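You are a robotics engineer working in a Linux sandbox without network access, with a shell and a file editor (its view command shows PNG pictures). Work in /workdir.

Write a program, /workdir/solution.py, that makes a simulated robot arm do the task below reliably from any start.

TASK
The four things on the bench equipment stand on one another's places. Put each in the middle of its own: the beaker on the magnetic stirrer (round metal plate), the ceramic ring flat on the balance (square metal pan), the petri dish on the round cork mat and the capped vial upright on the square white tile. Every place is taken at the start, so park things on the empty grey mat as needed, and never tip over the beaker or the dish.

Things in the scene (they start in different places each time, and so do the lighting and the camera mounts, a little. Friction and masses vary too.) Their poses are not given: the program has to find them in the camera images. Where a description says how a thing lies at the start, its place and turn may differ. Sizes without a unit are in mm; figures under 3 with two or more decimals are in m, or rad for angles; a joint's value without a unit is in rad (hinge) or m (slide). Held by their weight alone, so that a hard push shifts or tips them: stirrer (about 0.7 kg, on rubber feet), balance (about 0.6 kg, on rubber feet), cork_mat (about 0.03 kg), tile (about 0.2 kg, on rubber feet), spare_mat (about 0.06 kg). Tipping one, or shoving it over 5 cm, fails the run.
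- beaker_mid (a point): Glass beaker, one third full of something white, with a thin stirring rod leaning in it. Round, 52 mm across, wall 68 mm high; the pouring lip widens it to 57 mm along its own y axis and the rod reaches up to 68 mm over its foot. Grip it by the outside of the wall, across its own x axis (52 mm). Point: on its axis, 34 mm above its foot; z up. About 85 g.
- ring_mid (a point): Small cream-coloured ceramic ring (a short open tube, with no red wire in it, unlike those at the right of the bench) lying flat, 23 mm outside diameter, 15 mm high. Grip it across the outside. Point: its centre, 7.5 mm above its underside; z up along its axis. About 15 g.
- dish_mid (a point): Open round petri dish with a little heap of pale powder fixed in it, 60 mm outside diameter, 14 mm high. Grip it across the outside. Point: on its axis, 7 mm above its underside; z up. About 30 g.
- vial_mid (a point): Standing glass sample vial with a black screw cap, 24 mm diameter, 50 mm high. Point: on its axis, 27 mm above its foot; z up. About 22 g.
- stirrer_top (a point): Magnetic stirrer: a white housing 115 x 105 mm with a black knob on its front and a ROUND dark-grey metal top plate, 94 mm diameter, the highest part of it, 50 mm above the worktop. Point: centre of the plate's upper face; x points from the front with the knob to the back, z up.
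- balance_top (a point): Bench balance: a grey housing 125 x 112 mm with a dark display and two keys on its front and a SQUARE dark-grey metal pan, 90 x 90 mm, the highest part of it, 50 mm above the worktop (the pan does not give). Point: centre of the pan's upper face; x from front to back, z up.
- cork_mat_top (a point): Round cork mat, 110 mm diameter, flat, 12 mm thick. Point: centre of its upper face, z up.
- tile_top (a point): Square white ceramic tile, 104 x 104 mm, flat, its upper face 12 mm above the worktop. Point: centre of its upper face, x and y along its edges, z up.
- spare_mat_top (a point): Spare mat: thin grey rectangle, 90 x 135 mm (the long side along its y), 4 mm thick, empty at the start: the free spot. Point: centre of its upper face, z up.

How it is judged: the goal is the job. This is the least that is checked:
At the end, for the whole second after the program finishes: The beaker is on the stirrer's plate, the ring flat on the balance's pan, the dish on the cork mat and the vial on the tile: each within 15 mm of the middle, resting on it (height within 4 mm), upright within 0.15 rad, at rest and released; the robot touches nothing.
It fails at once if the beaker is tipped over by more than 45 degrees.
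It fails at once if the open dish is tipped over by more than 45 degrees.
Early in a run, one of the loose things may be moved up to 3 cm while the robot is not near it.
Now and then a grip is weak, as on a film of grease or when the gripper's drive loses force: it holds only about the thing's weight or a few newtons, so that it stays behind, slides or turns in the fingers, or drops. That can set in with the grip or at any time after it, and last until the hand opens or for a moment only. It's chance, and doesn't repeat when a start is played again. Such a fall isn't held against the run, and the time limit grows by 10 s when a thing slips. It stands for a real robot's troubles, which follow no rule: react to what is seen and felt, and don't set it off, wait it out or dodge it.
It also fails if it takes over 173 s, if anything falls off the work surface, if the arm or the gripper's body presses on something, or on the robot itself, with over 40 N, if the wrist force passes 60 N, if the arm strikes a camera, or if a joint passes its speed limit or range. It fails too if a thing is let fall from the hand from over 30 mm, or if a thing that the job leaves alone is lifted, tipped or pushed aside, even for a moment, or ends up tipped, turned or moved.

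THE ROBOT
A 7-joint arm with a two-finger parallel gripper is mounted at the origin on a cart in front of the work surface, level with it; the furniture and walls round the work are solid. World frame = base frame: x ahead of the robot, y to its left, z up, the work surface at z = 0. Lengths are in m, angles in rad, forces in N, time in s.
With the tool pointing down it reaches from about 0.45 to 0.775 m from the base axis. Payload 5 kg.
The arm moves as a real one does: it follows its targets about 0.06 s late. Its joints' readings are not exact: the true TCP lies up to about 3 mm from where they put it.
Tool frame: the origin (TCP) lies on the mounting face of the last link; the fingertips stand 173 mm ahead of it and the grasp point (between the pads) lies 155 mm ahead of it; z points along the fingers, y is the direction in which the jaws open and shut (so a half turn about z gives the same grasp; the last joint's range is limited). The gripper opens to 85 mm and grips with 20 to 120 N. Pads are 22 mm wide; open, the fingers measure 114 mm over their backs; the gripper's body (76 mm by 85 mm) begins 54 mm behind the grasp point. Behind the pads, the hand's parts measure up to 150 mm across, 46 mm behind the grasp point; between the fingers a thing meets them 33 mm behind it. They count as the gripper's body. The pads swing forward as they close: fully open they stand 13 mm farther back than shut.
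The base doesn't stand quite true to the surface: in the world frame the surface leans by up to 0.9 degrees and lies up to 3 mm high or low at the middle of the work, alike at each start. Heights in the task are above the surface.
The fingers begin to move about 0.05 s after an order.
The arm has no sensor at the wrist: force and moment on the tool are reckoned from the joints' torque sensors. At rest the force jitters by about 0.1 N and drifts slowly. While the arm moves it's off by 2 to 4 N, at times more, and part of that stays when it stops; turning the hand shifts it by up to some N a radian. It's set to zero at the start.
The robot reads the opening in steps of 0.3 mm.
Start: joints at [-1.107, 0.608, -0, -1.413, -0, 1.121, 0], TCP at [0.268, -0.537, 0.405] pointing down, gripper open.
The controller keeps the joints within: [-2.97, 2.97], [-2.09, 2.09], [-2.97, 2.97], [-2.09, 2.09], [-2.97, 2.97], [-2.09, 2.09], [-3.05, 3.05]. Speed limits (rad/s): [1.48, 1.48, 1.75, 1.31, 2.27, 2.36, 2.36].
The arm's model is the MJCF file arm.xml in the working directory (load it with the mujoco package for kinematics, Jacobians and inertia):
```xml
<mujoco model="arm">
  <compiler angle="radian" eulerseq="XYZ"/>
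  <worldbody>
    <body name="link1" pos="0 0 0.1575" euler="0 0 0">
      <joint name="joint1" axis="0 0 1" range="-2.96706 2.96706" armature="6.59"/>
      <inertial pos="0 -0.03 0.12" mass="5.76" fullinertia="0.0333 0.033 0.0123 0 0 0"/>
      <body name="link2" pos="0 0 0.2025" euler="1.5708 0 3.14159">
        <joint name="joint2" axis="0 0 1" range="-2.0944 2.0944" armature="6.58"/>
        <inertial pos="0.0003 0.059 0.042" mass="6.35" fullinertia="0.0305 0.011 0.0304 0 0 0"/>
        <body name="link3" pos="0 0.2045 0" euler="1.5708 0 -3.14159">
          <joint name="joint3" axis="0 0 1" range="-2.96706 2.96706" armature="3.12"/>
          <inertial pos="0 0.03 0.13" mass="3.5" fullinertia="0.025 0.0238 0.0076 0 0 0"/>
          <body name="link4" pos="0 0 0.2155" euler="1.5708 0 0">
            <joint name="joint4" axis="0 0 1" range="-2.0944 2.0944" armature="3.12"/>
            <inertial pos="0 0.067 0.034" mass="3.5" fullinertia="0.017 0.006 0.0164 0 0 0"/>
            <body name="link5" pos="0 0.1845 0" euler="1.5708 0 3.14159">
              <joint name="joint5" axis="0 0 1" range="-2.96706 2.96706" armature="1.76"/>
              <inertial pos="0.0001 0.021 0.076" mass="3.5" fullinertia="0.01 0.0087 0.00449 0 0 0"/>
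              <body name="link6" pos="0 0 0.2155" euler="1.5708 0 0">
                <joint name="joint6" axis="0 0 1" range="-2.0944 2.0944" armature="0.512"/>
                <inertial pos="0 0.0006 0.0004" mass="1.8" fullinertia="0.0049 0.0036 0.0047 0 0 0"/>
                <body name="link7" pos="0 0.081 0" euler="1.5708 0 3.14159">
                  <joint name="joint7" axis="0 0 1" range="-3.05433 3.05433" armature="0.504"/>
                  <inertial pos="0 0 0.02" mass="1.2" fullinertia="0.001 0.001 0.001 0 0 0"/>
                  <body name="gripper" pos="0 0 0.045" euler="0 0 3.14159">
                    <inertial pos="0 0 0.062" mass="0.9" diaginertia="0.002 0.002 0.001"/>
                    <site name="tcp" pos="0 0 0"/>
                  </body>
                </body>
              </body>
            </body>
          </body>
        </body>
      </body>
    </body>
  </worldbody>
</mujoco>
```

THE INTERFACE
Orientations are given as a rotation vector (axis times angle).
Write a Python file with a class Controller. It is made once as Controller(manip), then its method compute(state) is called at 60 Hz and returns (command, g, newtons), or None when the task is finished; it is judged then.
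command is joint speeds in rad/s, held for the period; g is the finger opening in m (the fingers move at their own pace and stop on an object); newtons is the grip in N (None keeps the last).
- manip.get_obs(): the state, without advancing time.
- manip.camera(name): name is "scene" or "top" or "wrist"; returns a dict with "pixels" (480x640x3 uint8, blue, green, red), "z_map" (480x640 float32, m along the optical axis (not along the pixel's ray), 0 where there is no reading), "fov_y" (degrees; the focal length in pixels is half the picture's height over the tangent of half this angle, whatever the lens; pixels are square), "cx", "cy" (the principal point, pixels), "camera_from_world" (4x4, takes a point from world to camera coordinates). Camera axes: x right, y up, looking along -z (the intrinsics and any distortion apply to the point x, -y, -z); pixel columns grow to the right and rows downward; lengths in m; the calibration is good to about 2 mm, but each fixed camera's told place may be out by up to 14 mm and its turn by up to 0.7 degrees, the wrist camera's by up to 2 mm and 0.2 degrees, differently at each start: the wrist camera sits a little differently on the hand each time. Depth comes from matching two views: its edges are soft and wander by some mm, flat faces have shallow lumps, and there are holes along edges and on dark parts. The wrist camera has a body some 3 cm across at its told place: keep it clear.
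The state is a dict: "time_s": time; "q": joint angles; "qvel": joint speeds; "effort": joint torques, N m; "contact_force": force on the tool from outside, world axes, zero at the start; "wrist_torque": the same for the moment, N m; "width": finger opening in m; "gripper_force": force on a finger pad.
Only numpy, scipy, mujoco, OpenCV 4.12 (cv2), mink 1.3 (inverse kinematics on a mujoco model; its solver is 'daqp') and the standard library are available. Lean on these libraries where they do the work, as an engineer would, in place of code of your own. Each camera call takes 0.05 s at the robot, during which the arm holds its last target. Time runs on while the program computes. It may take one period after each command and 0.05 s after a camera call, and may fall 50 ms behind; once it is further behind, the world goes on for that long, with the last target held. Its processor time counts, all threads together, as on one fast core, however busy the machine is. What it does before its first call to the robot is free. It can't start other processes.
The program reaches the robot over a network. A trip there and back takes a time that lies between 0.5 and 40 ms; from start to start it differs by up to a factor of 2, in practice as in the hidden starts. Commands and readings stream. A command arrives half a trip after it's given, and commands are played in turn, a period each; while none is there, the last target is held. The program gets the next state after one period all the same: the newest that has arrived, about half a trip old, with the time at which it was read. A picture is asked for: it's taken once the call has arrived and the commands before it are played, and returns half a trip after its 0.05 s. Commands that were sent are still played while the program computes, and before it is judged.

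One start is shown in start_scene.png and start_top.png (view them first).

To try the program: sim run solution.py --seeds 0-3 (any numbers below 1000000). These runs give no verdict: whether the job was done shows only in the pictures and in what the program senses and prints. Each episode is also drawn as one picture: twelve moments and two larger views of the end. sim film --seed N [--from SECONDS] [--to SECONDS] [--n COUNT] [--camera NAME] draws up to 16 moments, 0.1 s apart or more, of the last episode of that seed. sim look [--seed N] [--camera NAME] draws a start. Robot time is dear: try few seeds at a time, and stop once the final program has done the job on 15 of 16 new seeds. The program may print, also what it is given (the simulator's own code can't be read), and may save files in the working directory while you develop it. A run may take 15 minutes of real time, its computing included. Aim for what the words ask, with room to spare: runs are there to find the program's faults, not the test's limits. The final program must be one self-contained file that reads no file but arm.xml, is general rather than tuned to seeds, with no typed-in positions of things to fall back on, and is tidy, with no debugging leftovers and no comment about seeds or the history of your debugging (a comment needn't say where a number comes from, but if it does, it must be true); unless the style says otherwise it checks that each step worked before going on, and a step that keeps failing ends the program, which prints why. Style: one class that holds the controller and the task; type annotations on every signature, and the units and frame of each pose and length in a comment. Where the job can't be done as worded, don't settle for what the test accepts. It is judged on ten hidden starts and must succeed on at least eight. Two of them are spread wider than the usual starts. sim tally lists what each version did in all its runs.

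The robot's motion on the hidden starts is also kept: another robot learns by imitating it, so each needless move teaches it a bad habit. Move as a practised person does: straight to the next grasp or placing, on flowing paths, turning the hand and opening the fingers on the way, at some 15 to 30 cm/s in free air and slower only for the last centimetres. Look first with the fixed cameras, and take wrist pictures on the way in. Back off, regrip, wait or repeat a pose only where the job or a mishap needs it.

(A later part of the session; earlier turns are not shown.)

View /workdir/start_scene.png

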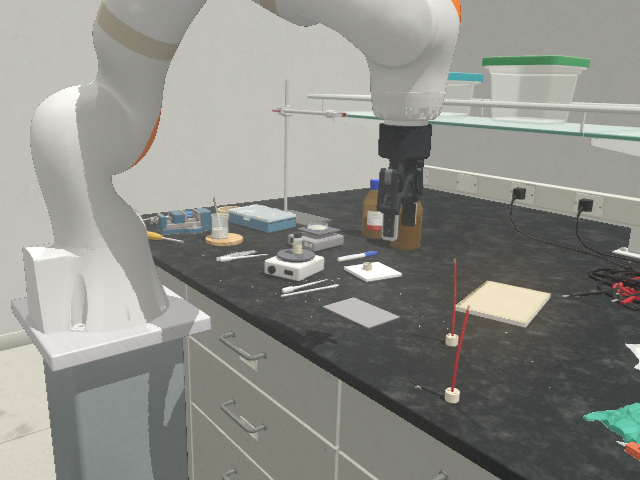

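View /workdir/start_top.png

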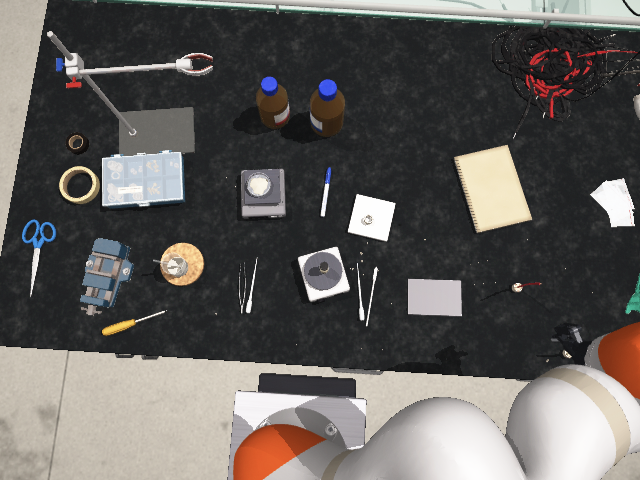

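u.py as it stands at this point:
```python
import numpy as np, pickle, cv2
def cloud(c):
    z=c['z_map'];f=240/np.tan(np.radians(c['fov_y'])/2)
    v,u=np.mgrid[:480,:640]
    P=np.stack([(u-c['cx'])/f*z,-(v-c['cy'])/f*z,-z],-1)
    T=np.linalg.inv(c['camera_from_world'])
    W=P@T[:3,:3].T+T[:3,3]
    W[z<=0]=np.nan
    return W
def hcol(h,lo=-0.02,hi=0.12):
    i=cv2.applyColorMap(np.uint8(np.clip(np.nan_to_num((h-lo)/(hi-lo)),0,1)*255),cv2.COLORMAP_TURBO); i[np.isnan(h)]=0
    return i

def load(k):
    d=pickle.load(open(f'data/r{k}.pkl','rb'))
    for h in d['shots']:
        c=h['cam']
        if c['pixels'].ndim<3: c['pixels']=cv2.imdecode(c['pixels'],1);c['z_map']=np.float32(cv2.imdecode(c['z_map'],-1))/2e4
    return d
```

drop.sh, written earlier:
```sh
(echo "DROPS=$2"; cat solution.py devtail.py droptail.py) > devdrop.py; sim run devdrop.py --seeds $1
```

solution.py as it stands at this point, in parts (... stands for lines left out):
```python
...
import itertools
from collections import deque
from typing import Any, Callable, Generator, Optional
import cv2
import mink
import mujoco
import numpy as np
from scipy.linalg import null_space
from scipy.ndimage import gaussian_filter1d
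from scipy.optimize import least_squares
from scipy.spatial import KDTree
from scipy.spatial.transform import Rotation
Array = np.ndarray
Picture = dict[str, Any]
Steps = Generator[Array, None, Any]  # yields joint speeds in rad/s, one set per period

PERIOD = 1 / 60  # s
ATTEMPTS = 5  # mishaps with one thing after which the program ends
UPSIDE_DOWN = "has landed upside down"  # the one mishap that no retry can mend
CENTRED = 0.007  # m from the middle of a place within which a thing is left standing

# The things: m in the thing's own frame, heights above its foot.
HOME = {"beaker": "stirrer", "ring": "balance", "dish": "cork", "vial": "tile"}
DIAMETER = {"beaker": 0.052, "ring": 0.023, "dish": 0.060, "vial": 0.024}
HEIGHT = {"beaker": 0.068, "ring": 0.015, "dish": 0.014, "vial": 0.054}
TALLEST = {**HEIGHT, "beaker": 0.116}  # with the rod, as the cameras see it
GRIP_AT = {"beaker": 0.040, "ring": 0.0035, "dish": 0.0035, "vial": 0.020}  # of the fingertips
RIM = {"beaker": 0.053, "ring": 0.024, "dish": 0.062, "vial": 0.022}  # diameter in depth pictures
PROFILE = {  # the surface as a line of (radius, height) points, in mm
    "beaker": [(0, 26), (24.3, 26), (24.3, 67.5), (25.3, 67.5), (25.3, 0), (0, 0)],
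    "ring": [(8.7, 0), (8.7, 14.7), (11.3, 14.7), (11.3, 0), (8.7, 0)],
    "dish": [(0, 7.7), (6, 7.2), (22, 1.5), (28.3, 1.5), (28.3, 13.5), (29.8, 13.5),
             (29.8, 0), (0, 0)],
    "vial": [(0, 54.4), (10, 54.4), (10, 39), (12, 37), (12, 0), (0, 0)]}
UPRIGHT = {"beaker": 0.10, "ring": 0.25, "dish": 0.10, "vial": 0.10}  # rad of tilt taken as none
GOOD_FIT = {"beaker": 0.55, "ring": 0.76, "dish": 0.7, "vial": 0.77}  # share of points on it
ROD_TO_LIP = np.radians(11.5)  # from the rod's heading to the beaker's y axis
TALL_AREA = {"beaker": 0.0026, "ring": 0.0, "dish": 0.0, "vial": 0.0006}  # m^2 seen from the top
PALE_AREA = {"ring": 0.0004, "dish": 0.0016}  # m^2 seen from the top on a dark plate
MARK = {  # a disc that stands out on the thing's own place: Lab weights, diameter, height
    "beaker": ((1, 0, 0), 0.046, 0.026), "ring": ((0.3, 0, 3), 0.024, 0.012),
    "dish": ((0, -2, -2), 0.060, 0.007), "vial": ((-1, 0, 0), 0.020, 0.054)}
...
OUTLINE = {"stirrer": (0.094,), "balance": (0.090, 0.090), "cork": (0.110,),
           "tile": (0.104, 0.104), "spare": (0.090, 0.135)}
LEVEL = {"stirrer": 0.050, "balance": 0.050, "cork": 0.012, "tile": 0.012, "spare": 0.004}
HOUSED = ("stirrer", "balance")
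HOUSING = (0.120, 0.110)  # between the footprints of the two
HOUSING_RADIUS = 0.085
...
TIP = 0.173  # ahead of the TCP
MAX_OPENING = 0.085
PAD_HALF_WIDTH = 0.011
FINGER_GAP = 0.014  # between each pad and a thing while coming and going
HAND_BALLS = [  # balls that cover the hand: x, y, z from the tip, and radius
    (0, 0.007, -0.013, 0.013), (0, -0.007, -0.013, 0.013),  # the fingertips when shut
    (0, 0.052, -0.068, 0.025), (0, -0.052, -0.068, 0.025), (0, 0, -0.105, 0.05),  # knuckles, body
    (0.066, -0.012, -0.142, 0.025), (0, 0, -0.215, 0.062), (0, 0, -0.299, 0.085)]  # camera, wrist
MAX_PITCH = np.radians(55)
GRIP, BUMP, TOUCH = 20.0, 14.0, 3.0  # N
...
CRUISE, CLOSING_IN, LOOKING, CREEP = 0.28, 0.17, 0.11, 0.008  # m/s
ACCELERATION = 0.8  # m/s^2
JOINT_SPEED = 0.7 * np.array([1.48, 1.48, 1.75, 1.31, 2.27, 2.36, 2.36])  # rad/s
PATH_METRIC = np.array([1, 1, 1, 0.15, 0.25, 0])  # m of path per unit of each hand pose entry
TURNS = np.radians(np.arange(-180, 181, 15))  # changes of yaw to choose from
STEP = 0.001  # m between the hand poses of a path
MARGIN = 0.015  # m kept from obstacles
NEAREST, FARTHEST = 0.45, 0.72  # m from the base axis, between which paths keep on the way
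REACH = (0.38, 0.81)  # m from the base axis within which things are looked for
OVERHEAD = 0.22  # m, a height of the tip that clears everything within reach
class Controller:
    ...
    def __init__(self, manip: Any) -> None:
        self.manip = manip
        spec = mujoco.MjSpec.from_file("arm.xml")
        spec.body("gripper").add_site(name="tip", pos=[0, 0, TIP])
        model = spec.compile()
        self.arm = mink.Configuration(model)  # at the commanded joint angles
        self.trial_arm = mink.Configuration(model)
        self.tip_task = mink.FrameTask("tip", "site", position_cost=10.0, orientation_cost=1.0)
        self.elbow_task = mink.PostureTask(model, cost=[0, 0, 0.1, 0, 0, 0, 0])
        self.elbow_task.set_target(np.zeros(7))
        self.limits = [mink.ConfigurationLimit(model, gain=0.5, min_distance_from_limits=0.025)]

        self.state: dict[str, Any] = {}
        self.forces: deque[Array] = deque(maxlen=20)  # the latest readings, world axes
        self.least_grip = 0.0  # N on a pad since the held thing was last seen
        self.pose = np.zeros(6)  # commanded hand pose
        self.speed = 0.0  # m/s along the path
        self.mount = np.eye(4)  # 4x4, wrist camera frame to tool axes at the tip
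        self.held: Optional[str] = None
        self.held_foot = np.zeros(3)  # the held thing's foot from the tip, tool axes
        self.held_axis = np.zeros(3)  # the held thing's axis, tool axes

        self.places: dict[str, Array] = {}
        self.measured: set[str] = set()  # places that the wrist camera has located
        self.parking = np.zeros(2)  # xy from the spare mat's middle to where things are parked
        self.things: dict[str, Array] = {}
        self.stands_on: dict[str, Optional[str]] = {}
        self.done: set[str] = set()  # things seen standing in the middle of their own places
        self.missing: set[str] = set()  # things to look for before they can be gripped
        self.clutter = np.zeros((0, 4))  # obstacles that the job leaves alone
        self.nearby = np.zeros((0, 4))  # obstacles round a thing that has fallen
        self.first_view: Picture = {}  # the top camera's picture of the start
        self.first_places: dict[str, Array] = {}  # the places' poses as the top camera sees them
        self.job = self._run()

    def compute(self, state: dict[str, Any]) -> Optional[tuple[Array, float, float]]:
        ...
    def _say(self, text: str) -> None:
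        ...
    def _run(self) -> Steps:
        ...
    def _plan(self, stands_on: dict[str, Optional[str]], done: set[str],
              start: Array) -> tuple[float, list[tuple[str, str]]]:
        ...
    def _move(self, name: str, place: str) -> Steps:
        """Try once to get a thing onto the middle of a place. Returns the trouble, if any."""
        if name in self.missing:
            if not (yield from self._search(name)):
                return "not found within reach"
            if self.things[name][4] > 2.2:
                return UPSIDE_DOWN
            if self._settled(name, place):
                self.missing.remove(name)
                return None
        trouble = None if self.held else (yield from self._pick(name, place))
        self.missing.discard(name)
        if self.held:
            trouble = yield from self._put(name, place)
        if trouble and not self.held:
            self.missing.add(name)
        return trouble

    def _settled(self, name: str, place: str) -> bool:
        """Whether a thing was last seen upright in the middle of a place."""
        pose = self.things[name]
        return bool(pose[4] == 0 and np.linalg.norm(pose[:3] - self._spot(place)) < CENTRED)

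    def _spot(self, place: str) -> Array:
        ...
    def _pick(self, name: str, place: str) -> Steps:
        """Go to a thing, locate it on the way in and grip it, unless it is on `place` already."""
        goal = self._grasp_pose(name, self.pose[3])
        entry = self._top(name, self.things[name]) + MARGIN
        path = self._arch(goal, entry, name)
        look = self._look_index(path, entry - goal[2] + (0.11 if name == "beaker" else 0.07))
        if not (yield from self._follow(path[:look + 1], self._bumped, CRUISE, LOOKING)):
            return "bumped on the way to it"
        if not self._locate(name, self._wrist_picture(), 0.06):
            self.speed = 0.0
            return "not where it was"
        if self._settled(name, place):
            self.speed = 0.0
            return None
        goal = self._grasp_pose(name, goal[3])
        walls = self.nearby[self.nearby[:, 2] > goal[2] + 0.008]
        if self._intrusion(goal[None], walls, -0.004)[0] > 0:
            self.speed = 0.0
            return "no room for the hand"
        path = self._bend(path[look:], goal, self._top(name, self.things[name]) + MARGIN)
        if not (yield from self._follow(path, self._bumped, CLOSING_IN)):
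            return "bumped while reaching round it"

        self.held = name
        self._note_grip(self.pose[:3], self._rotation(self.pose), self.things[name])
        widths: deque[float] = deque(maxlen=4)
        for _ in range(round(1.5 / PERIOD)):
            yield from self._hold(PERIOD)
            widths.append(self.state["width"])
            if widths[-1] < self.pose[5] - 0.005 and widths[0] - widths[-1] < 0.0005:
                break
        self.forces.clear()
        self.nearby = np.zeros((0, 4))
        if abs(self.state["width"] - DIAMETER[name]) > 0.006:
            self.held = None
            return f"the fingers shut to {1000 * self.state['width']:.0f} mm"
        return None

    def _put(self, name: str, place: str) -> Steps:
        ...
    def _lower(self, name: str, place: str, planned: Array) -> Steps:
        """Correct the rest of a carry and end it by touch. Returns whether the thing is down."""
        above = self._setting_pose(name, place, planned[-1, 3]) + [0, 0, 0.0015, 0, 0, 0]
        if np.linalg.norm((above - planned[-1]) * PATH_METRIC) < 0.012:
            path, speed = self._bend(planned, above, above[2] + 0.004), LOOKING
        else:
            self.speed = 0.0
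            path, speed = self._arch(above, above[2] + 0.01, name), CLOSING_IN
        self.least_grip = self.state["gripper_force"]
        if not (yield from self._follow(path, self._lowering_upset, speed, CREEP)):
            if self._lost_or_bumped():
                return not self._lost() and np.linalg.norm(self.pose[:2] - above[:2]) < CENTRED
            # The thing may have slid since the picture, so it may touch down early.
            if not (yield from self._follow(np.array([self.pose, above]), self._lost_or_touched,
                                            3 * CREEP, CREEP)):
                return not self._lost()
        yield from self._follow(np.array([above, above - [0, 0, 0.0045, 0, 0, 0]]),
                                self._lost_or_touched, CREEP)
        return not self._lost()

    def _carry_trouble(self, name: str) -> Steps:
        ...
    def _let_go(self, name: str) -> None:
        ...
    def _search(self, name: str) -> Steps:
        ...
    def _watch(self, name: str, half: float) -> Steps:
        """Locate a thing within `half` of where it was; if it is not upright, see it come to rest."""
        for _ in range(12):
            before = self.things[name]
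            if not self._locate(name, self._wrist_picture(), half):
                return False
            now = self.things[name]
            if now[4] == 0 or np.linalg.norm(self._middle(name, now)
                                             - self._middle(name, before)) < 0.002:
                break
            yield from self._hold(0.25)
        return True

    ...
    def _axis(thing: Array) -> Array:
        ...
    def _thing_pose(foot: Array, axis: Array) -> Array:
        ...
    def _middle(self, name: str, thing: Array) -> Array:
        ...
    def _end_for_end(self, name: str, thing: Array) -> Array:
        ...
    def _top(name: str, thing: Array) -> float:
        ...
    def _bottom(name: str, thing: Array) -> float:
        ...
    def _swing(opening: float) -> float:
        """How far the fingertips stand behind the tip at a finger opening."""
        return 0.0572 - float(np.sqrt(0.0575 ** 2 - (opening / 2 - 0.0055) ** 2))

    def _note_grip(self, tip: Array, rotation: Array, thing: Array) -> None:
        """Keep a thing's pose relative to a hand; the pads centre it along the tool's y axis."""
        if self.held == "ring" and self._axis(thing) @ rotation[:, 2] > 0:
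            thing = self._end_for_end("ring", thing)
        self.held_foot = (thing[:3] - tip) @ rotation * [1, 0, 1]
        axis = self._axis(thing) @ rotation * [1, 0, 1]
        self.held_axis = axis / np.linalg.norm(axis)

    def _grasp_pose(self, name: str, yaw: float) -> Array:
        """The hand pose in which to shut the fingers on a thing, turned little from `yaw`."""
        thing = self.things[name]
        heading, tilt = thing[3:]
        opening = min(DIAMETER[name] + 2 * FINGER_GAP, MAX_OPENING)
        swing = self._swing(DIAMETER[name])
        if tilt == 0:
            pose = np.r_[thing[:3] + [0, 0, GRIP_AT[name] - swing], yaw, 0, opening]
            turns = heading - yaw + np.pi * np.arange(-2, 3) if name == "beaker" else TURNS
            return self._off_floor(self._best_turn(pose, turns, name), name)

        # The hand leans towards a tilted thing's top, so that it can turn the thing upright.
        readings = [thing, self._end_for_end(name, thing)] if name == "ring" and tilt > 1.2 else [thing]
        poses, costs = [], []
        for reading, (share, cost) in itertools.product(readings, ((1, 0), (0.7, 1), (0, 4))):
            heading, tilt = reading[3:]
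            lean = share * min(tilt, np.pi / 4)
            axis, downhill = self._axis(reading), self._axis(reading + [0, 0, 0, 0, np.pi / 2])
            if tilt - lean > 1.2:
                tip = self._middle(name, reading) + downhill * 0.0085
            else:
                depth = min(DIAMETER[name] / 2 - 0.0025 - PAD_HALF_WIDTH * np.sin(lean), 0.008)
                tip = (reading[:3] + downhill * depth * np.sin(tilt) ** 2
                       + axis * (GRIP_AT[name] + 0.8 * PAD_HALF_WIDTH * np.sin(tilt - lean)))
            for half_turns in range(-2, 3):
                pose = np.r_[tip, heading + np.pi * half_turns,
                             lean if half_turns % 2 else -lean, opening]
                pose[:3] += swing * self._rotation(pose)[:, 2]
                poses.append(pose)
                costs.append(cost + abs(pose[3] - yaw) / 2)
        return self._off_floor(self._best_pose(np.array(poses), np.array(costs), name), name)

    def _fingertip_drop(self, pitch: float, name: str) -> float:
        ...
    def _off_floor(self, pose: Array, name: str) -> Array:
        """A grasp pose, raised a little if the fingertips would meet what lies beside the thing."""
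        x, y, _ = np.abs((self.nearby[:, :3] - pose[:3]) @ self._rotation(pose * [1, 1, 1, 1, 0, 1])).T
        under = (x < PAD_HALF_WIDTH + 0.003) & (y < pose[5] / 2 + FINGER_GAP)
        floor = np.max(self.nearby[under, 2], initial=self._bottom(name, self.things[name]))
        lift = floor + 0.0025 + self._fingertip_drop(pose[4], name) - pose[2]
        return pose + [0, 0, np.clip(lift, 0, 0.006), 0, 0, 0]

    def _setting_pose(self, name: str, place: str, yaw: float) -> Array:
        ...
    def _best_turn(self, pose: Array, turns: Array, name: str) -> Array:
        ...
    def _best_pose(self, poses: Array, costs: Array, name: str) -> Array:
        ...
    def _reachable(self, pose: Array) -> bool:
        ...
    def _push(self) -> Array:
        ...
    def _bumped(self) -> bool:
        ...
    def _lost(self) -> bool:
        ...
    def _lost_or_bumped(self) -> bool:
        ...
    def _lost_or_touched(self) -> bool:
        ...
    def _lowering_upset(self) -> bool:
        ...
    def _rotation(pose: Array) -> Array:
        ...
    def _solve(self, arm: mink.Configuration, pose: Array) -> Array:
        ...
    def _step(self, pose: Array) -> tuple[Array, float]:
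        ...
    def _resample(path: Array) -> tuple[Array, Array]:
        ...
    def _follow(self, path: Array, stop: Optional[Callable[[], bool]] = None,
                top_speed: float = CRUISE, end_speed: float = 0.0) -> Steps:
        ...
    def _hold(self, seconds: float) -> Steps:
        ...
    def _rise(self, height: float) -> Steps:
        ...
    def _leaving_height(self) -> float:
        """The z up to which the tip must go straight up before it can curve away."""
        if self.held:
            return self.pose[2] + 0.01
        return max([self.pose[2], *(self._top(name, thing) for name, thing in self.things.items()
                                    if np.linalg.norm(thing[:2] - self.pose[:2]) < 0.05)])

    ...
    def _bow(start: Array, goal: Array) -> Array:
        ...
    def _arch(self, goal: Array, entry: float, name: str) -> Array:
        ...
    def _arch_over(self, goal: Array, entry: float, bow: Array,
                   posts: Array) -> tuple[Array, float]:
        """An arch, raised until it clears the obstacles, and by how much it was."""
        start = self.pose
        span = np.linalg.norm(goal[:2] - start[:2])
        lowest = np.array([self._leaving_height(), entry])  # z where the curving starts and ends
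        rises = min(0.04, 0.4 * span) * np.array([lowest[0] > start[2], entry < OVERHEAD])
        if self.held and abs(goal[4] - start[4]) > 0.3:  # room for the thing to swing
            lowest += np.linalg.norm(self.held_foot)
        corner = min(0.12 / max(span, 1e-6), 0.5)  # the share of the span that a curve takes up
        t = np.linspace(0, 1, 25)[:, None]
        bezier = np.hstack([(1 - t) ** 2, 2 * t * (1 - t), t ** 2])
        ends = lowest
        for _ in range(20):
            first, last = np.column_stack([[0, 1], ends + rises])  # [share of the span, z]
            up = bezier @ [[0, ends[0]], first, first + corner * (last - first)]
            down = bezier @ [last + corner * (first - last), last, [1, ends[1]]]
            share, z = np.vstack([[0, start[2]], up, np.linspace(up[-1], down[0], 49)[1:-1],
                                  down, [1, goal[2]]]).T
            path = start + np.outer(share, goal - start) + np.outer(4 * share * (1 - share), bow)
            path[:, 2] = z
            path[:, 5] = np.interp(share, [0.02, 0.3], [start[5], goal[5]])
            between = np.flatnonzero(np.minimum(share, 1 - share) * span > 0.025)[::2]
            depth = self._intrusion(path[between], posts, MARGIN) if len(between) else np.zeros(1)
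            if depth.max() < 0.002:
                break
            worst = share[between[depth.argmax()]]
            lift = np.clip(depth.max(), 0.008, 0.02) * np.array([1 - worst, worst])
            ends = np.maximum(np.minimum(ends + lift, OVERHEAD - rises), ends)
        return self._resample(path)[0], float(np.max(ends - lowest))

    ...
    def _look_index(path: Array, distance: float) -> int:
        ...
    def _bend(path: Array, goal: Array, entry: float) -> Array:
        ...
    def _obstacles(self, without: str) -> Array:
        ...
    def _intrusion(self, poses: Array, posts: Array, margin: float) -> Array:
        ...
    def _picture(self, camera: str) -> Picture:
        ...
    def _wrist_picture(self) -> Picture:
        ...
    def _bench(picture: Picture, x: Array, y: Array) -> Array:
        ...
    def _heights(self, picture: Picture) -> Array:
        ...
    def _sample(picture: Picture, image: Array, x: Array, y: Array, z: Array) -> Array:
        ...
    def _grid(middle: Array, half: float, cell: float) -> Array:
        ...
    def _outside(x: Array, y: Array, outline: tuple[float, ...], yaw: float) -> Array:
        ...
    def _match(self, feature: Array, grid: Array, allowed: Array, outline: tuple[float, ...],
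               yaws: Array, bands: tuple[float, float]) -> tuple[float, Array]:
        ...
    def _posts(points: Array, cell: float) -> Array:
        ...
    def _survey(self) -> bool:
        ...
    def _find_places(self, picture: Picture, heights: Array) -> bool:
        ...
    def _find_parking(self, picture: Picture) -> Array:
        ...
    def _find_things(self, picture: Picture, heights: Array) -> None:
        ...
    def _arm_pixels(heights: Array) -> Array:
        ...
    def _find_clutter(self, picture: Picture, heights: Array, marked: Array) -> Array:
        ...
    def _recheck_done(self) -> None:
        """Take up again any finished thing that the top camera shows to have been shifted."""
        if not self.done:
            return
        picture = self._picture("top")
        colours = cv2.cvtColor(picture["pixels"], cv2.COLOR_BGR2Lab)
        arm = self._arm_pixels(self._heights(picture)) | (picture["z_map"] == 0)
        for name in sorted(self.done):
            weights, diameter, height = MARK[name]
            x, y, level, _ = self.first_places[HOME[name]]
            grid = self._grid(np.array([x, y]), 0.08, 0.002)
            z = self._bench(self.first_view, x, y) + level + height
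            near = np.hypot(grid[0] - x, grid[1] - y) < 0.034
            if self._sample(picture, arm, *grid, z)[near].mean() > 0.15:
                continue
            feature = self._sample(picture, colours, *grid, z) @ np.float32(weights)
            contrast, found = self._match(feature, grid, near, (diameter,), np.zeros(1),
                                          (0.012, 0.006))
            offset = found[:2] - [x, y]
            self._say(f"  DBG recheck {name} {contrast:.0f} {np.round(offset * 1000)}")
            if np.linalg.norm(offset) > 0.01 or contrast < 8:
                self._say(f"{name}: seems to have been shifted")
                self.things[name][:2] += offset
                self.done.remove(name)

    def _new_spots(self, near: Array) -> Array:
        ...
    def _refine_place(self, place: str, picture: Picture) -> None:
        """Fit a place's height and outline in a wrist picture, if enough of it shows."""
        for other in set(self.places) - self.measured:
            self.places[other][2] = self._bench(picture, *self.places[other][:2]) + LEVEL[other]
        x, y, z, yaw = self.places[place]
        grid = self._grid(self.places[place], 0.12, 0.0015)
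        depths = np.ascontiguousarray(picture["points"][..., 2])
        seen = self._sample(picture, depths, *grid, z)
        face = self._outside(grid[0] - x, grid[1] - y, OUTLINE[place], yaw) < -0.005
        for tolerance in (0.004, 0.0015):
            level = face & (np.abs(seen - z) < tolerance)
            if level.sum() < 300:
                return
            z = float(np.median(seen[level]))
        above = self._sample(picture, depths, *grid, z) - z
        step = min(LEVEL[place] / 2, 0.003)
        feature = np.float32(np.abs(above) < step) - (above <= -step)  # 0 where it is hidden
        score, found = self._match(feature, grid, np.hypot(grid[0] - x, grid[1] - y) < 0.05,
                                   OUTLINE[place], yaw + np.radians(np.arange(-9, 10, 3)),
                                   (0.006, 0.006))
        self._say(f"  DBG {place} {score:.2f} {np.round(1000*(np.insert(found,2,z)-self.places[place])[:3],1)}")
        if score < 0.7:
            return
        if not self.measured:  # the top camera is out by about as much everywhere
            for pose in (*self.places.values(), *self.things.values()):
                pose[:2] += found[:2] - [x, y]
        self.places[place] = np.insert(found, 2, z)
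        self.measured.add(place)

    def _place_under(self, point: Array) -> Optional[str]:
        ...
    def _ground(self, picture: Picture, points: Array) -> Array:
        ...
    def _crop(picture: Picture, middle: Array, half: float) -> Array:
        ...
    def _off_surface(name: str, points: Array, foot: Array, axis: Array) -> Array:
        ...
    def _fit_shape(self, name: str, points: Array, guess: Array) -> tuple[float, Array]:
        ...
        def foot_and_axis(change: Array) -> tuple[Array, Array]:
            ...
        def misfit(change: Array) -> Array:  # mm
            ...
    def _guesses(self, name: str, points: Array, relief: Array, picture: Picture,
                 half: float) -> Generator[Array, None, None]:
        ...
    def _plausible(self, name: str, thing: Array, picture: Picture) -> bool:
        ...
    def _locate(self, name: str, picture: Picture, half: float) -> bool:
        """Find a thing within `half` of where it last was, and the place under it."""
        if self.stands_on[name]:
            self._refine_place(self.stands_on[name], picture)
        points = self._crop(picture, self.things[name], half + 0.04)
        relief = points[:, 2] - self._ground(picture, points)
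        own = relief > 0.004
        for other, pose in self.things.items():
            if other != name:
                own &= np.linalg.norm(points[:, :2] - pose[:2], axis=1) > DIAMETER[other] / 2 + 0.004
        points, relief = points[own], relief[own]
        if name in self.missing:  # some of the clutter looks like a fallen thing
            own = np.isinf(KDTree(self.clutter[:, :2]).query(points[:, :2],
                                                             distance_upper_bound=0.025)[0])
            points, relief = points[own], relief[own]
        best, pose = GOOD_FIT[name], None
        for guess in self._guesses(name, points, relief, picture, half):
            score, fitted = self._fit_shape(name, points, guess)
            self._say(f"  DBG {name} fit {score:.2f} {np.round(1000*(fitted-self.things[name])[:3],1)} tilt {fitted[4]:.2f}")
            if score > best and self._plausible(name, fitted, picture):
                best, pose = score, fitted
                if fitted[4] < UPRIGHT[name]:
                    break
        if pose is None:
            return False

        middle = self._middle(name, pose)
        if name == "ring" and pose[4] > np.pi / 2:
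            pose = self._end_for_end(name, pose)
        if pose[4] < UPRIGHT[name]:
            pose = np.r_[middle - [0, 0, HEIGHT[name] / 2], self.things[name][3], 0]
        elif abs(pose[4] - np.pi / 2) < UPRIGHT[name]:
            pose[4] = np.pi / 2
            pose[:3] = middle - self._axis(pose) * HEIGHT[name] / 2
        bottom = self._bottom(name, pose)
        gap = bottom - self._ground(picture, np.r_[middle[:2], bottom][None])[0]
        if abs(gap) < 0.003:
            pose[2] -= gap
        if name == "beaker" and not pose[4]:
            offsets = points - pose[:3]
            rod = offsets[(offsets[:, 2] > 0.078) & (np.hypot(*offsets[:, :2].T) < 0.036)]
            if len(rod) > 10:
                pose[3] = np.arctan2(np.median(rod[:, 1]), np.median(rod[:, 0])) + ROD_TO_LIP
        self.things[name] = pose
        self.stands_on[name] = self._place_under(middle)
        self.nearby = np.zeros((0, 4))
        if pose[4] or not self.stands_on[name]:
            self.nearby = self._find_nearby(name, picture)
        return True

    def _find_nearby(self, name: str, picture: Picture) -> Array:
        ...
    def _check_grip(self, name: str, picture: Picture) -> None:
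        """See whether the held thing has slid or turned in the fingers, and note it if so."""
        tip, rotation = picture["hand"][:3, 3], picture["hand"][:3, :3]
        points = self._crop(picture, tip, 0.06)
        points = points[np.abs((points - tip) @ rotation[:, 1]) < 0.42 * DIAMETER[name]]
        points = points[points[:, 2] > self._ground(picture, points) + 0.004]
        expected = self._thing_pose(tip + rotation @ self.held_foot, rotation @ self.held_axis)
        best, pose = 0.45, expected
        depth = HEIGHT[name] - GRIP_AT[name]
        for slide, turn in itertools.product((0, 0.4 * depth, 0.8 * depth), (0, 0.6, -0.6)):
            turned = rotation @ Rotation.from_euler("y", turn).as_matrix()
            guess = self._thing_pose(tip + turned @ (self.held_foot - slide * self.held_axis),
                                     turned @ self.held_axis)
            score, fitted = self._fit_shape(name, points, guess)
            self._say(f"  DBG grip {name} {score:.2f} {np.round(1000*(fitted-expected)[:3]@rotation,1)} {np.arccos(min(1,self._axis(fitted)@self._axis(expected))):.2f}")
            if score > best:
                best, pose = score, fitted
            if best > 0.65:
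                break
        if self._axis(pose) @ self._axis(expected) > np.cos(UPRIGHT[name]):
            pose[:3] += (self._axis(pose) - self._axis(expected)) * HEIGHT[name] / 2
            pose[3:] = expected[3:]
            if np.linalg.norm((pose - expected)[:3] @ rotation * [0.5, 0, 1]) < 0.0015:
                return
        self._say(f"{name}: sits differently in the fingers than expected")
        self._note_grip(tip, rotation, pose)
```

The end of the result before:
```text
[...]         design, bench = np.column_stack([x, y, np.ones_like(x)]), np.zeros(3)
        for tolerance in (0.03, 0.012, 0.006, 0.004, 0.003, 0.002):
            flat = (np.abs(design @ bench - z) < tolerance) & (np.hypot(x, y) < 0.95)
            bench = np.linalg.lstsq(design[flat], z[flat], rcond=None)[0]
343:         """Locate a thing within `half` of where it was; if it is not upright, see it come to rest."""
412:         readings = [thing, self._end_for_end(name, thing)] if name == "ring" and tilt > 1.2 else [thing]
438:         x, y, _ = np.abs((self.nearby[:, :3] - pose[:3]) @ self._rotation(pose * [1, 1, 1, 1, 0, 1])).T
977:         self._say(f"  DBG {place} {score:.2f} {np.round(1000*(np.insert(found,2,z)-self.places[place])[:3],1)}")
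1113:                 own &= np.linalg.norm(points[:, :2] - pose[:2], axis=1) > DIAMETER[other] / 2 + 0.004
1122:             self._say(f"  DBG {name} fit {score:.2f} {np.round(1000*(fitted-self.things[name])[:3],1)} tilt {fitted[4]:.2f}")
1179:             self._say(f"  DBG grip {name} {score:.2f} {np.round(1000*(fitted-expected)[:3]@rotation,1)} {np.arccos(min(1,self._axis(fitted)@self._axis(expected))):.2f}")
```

```bash
cd /workdir; python - <<'E'
s=open('solution.py').read()
def rep(a,b,n=1):
    global s
    assert s.count(a)==n,(a,s.count(a)); s=s.replace(a,b)
rep('''        if self.held:
            return self.pose[2] + 0.01
''','''        if self.held:  # a thing that stays behind is then not dragged over
            return self.pose[2] + 0.6 * (HEIGHT[self.held] - GRIP_AT[self.held]) + 0.003
''')
rep("        rises = min(0.04, 0.4 * span) * np.array([lowest[0] > start[2], entry < OVERHEAD])","""        rise = min(0.03 if self.held else 0.04, 0.4 * span)
        rises = rise * np.array([lowest[0] > start[2], entry < OVERHEAD])""")
rep('''                return not self._lost() and np.linalg.norm(self.pose[:2] - above[:2]) < CENTRED
''','''                return (not self._lost() and self._push()[2] > BUMP / 2
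                        and np.linalg.norm(self.pose[:2] - above[:2]) < CENTRED)
''')
rep('''        self.missing: set''','''        self.doubted: set[str] = set()  # things that were taken up again after being done
        self.missing: set''')
rep('''        if not self.done:
            return
''','''        if not self.done - self.doubted:
            return
''')
rep("for name in sorted(self.done):","for name in sorted(self.done - self.doubted):")
rep("                self.done.remove(name)\n","                self.done.remove(name)\n                self.doubted.add(name)\n")
rep("CENTRED = 0.007","CENTRED = 0.008")
rep('''        return bool(pose[4] == 0 and np.linalg.norm(pose[:3] - self._spot(place)) < CENTRED)''','''        limit = 2 * CENTRED if place == "spare" else CENTRED
        return bool(pose[4] == 0 and np.linalg.norm(pose[:3] - self._spot(place)) < limit)''')
rep("and widths[0] - widths[-1] < 0.0005","and np.ptp(widths) < 0.0005")
rep('''"""Keep a thing's pose relative to a hand; the pads centre it along the tool's y axis."""''','''"""Keep a thing's pose relative to a hand; the pads keep its axis parallel to them."""''')
rep("self.held_foot = (thing[:3] - tip) @ rotation * [1, 0, 1]","self.held_foot = (thing[:3] - tip) @ rotation")
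rep('''            if np.linalg.norm((pose - expected)[:3] @ rotation * [0.5, 0, 1]) < 0.0015:
                return
        self._say(f"{name}: sits differently in the fingers than expected")
''','''        if pose[4] != expected[4] or abs(pose[2] - expected[2]) > 0.003:
            self._say(f"{name}: has slid or turned in the fingers")
''')
rep('"""See whether the held thing has slid or turned in the fingers, and note it if so."""','"""Measure how the held thing sits in the fingers, where it may have slid or turned."""')
rep("self.places[place], 0.12, 0.0015)","self.places[place], 0.13, 0.0015)")
rep("np.hypot(grid[0] - x, grid[1] - y) < 0.05,","np.hypot(grid[0] - x, grid[1] - y) < 0.06,")
rep('''"""Locate a thing within `half` of where it was; if it is not upright, see it come to rest."""''','''"""Locate a thing within `half` of where it was; if it is rolling, see it come to rest."""''')
rep('''        readings = [thing, self._end_for_end(name, thing)] if name == "ring" and tilt > 1.2 else [thing]
''','''        readings = [thing]
        if name == "ring" and tilt > 1.2:
            readings.append(self._end_for_end(name, thing))
''')
rep('''        x, y, _ = np.abs((self.nearby[:, :3] - pose[:3]) @ self._rotation(pose * [1, 1, 1, 1, 0, 1])).T
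''','''        level_axes = Rotation.from_euler("z", pose[3]).as_matrix()
        x, y, _ = np.abs((self.nearby[:, :3] - pose[:3]) @ level_axes).T
''')
rep('''                own &= np.linalg.norm(points[:, :2] - pose[:2], axis=1) > DIAMETER[other] / 2 + 0.004''','''                own &= np.hypot(*(points[:, :2] - pose[:2]).T) > DIAMETER[other] / 2 + 0.004''')
rep('''        return 0.0572 - float(np.sqrt(0.0575 ** 2 - (opening / 2 - 0.0055) ** 2))''','''        link, pivot = 0.0575, 0.0055  # a pad's arc: its radius, and its centre off the tool's axis
        return float(np.sqrt(link ** 2 - pivot ** 2) - np.sqrt(link ** 2 - (opening / 2 - pivot) ** 2))''')
rep('''        return float(np.sqrt(link ** 2 - pivot ** 2) - np.sqrt(link ** 2 - (opening / 2 - pivot) ** 2))''','''        shut, opened = np.sqrt(link ** 2 - (np.array([0, opening / 2]) - pivot) ** 2)
        return float(shut - opened)''')
open('solution.py','w').write(s)
E
python - <<'E'
from u import *
m=[]
for k in (2,3,4,5,7,8,9,10,11,12,13):
    L=load(k)['log'];F=L[:,14:17];P=np.array([np.linalg.norm(F[i-2:i].mean(0)-np.median(F[i-20:i-10],0)) for i in range(20,len(F))]);mv=np.array([L[i-20:i,20].min()>.03 for i in range(20,len(F))]);m.append(P[mv].max())
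print(np.round(m,1))
E
(sh drop.sh 6 "dict(vial=(0.85,95))" > o1.txt; sh drop.sh 5 "dict(ring=(0.6,5),vial=(0.55,4))" > o2.txt); cat o1.txt o2.txt | grep -v "DBG recheck"|grep -v template | grep -v "DBG \(cork\|tile\|spare\|stirrer\|balance\)"
```

```text
[6.7 6.7 7.1 6.7 6.3 6.1 6.9 6.4 6.9 7.3 6.5]
seed 6: ran (48.79 s, 0.48 s of it while the program computed)
  peaks (forces smoothed over 0.04 s; joint_speed as a share of its limit): {'wrist_N': 11.57, 'joint_speed': 0.72}
  printed:
      0.00 s  vial to spare
      1.23 s    DBG vial fit 0.88 [ 2.2 -0.3  1.9] tilt 0.01
      3.00 s  INJECT vial at [ 0.406 -0.289  0.115 -1.107  0.     0.052]
      4.73 s  vial: slipped from the fingers
      7.07 s    DBG vial fit 0.88 [ 11.9  12.4 -44.2] tilt 1.56
      7.38 s    DBG vial fit 0.90 [-0.2  0.2 -0.3] tilt 1.57
      8.44 s    DBG vial fit 0.96 [3.4 4.3 0.3] tilt 1.57
     11.56 s    DBG grip vial 0.98 [-0.5  2.6 -1.5] 0.03
     12.85 s    DBG vial fit 0.96 [0.1 0.1 0.7] tilt 1.59
     12.85 s  vial: not yet upright in the middle
     13.57 s    DBG vial fit 0.92 [ 0.3 -0.5 -0.1] tilt 1.59
     13.57 s    DBG vial fit 0.93 [ 0.4 -0.   0.2] tilt 1.58
     17.58 s    DBG grip vial 0.96 [0.9 1.2 4.4] 0.10
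     18.82 s    DBG vial fit 0.90 [ 0.1 -1.2 -0.4] tilt 0.02
     18.82 s  beaker to stirrer
     20.34 s    DBG beaker fit 0.70 [ 4.5 -0.2  4. ] tilt 0.02
     24.36 s    DBG grip beaker 0.82 [0.8 3.9 0.5] 0.03
     25.32 s    DBG beaker fit 0.80 [1.  0.2 0.6] tilt 0.02
     25.32 s  vial to tile
     28.55 s    DBG vial fit 0.91 [-2.6 -0.2 -0.7] tilt 0.03
     30.80 s    DBG grip vial 0.96 [-0.6  2.6 -0.5] 0.01
     32.03 s    DBG vial fit 0.94 [-0.4 -0.3  0.6] tilt 0.03
     32.03 s  ring to spare
     33.11 s    DBG ring fit 0.89 [9.7 2.8 3. ] tilt 0.01
     35.33 s    DBG grip ring 0.87 [-0.3  2.3  0.2] 0.02
     36.12 s    DBG ring fit 0.93 [-0.1  0.3  1. ] tilt 0.03
     36.12 s  dish to cork
     38.13 s    DBG dish fit 0.93 [ 6.7 -1.4  2.4] tilt 0.04
     40.77 s    DBG grip dish 0.97 [0.3 1.9 0.1] 0.02
     41.46 s    DBG dish fit 0.95 [-0.2  0.   0.5] tilt 0.02
     41.46 s  ring to balance
     42.88 s    DBG ring fit 0.88 [-0.5 -1.2 -0.7] tilt 0.06
     45.98 s    DBG grip ring 0.84 [ 0.1 -0.3  0.1] 0.05
     46.80 s    DBG ring fit 0.91 [-2.3  1.6  1.2] tilt 0.04
     47.28 s  all four things stand on their own places
    dump 15
seed 6 drawn, picture: /workdir/pics/film_58_6.png
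1 run
seed 5: ran (34.76 s, 0.45 s of it while the program computed)
  peaks (forces smoothed over 0.04 s; joint_speed as a share of its limit): {'wrist_N': 11.91, 'joint_speed': 0.6}
  printed:
      0.00 s  dish to spare
      1.75 s    DBG dish fit 0.96 [-1.7 -0.5  0.9] tilt 0.02
      4.01 s    DBG grip dish 0.96 [ 0.2  2.3 -0.1] 0.03
      4.67 s    DBG dish fit 0.94 [-0.1 -0.2  0.3] tilt 0.01
      4.67 s  beaker to stirrer
      6.31 s    DBG beaker fit 0.81 [-4.5 -2.7  4.8] tilt 0.02
     10.46 s    DBG grip beaker 0.83 [2.8 3.  0.3] 0.02
     11.56 s    DBG beaker fit 0.83 [-1.2  0.6  0.7] tilt 0.02
     11.56 s  dish to cork
     13.40 s    DBG dish fit 0.95 [ 2.3 -1.3  0.5] tilt 0.02
     15.83 s    DBG grip dish 0.96 [ 1.3  2.  -0.1] 0.00
     16.57 s    DBG dish fit 0.96 [-0.2 -0.1  0.5] tilt 0.01
     16.57 s  ring to spare
     17.69 s    DBG ring fit 0.89 [1.6 4.4 2.5] tilt 0.02
     19.18 s  INJECT ring at [0.578 0.093 0.055 0.733 0.    0.051]
     19.41 s  ring: slipped from the fingers
     19.81 s    DBG ring fit 0.97 [ 23.7  15.5 -47.3] tilt 0.04
     20.02 s    DBG ring fit 0.97 [ 0.5 -0.5 -0.6] tilt 0.02
     21.56 s    DBG grip ring 0.89 [0.4 1.8 0.3] 0.02
     22.38 s    DBG ring fit 0.94 [ 0.1 -0.   0.8] tilt 0.00
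     22.38 s  vial to tile
     23.50 s    DBG vial fit 0.91 [-0.2  2.3 -0.3] tilt 0.02
     25.18 s  INJECT vial at [ 0.663 -0.125  0.112  0.733  0.     0.052]
     25.40 s  vial: slipped from the fingers
     25.83 s    DBG vial fit 0.55 [ -3.4  19.8 -77.7] tilt 1.57
     28.80 s    DBG vial fit 0.45 [ 19.8  42.7 -70.4] tilt 1.57
     31.24 s    DBG vial fit 0.58 [ 70.   88.  -78.5] tilt 1.56
     31.24 s  vial: not found within reach
     31.69 s    DBG vial fit 0.57 [ -5.   21.  -78.5] tilt 1.56
     31.69 s    DBG vial fit 0.59 [ 70.8  88.2 -78.7] tilt 1.56
     31.69 s  vial: not found within reach
     32.25 s    DBG vial fit 0.62 [ -4.6  22.  -78.1] tilt 1.57
     32.25 s    DBG vial fit 0.59 [ 72.2  87.8 -78.2] tilt 1.57
     32.25 s  vial: not found within reach
     32.80 s    DBG vial fit 0.57 [ -3.7  20.6 -78.3] tilt 1.57
     32.80 s    DBG vial fit 0.61 [ 70.1  87.9 -78.1] tilt 1.57
     32.80 s  vial: not found within reach
     32.80 s  giving up: the vial cannot be moved
    dump 16
seed 5 drawn, picture: /workdir/pics/film_59_5.png
1 run
```

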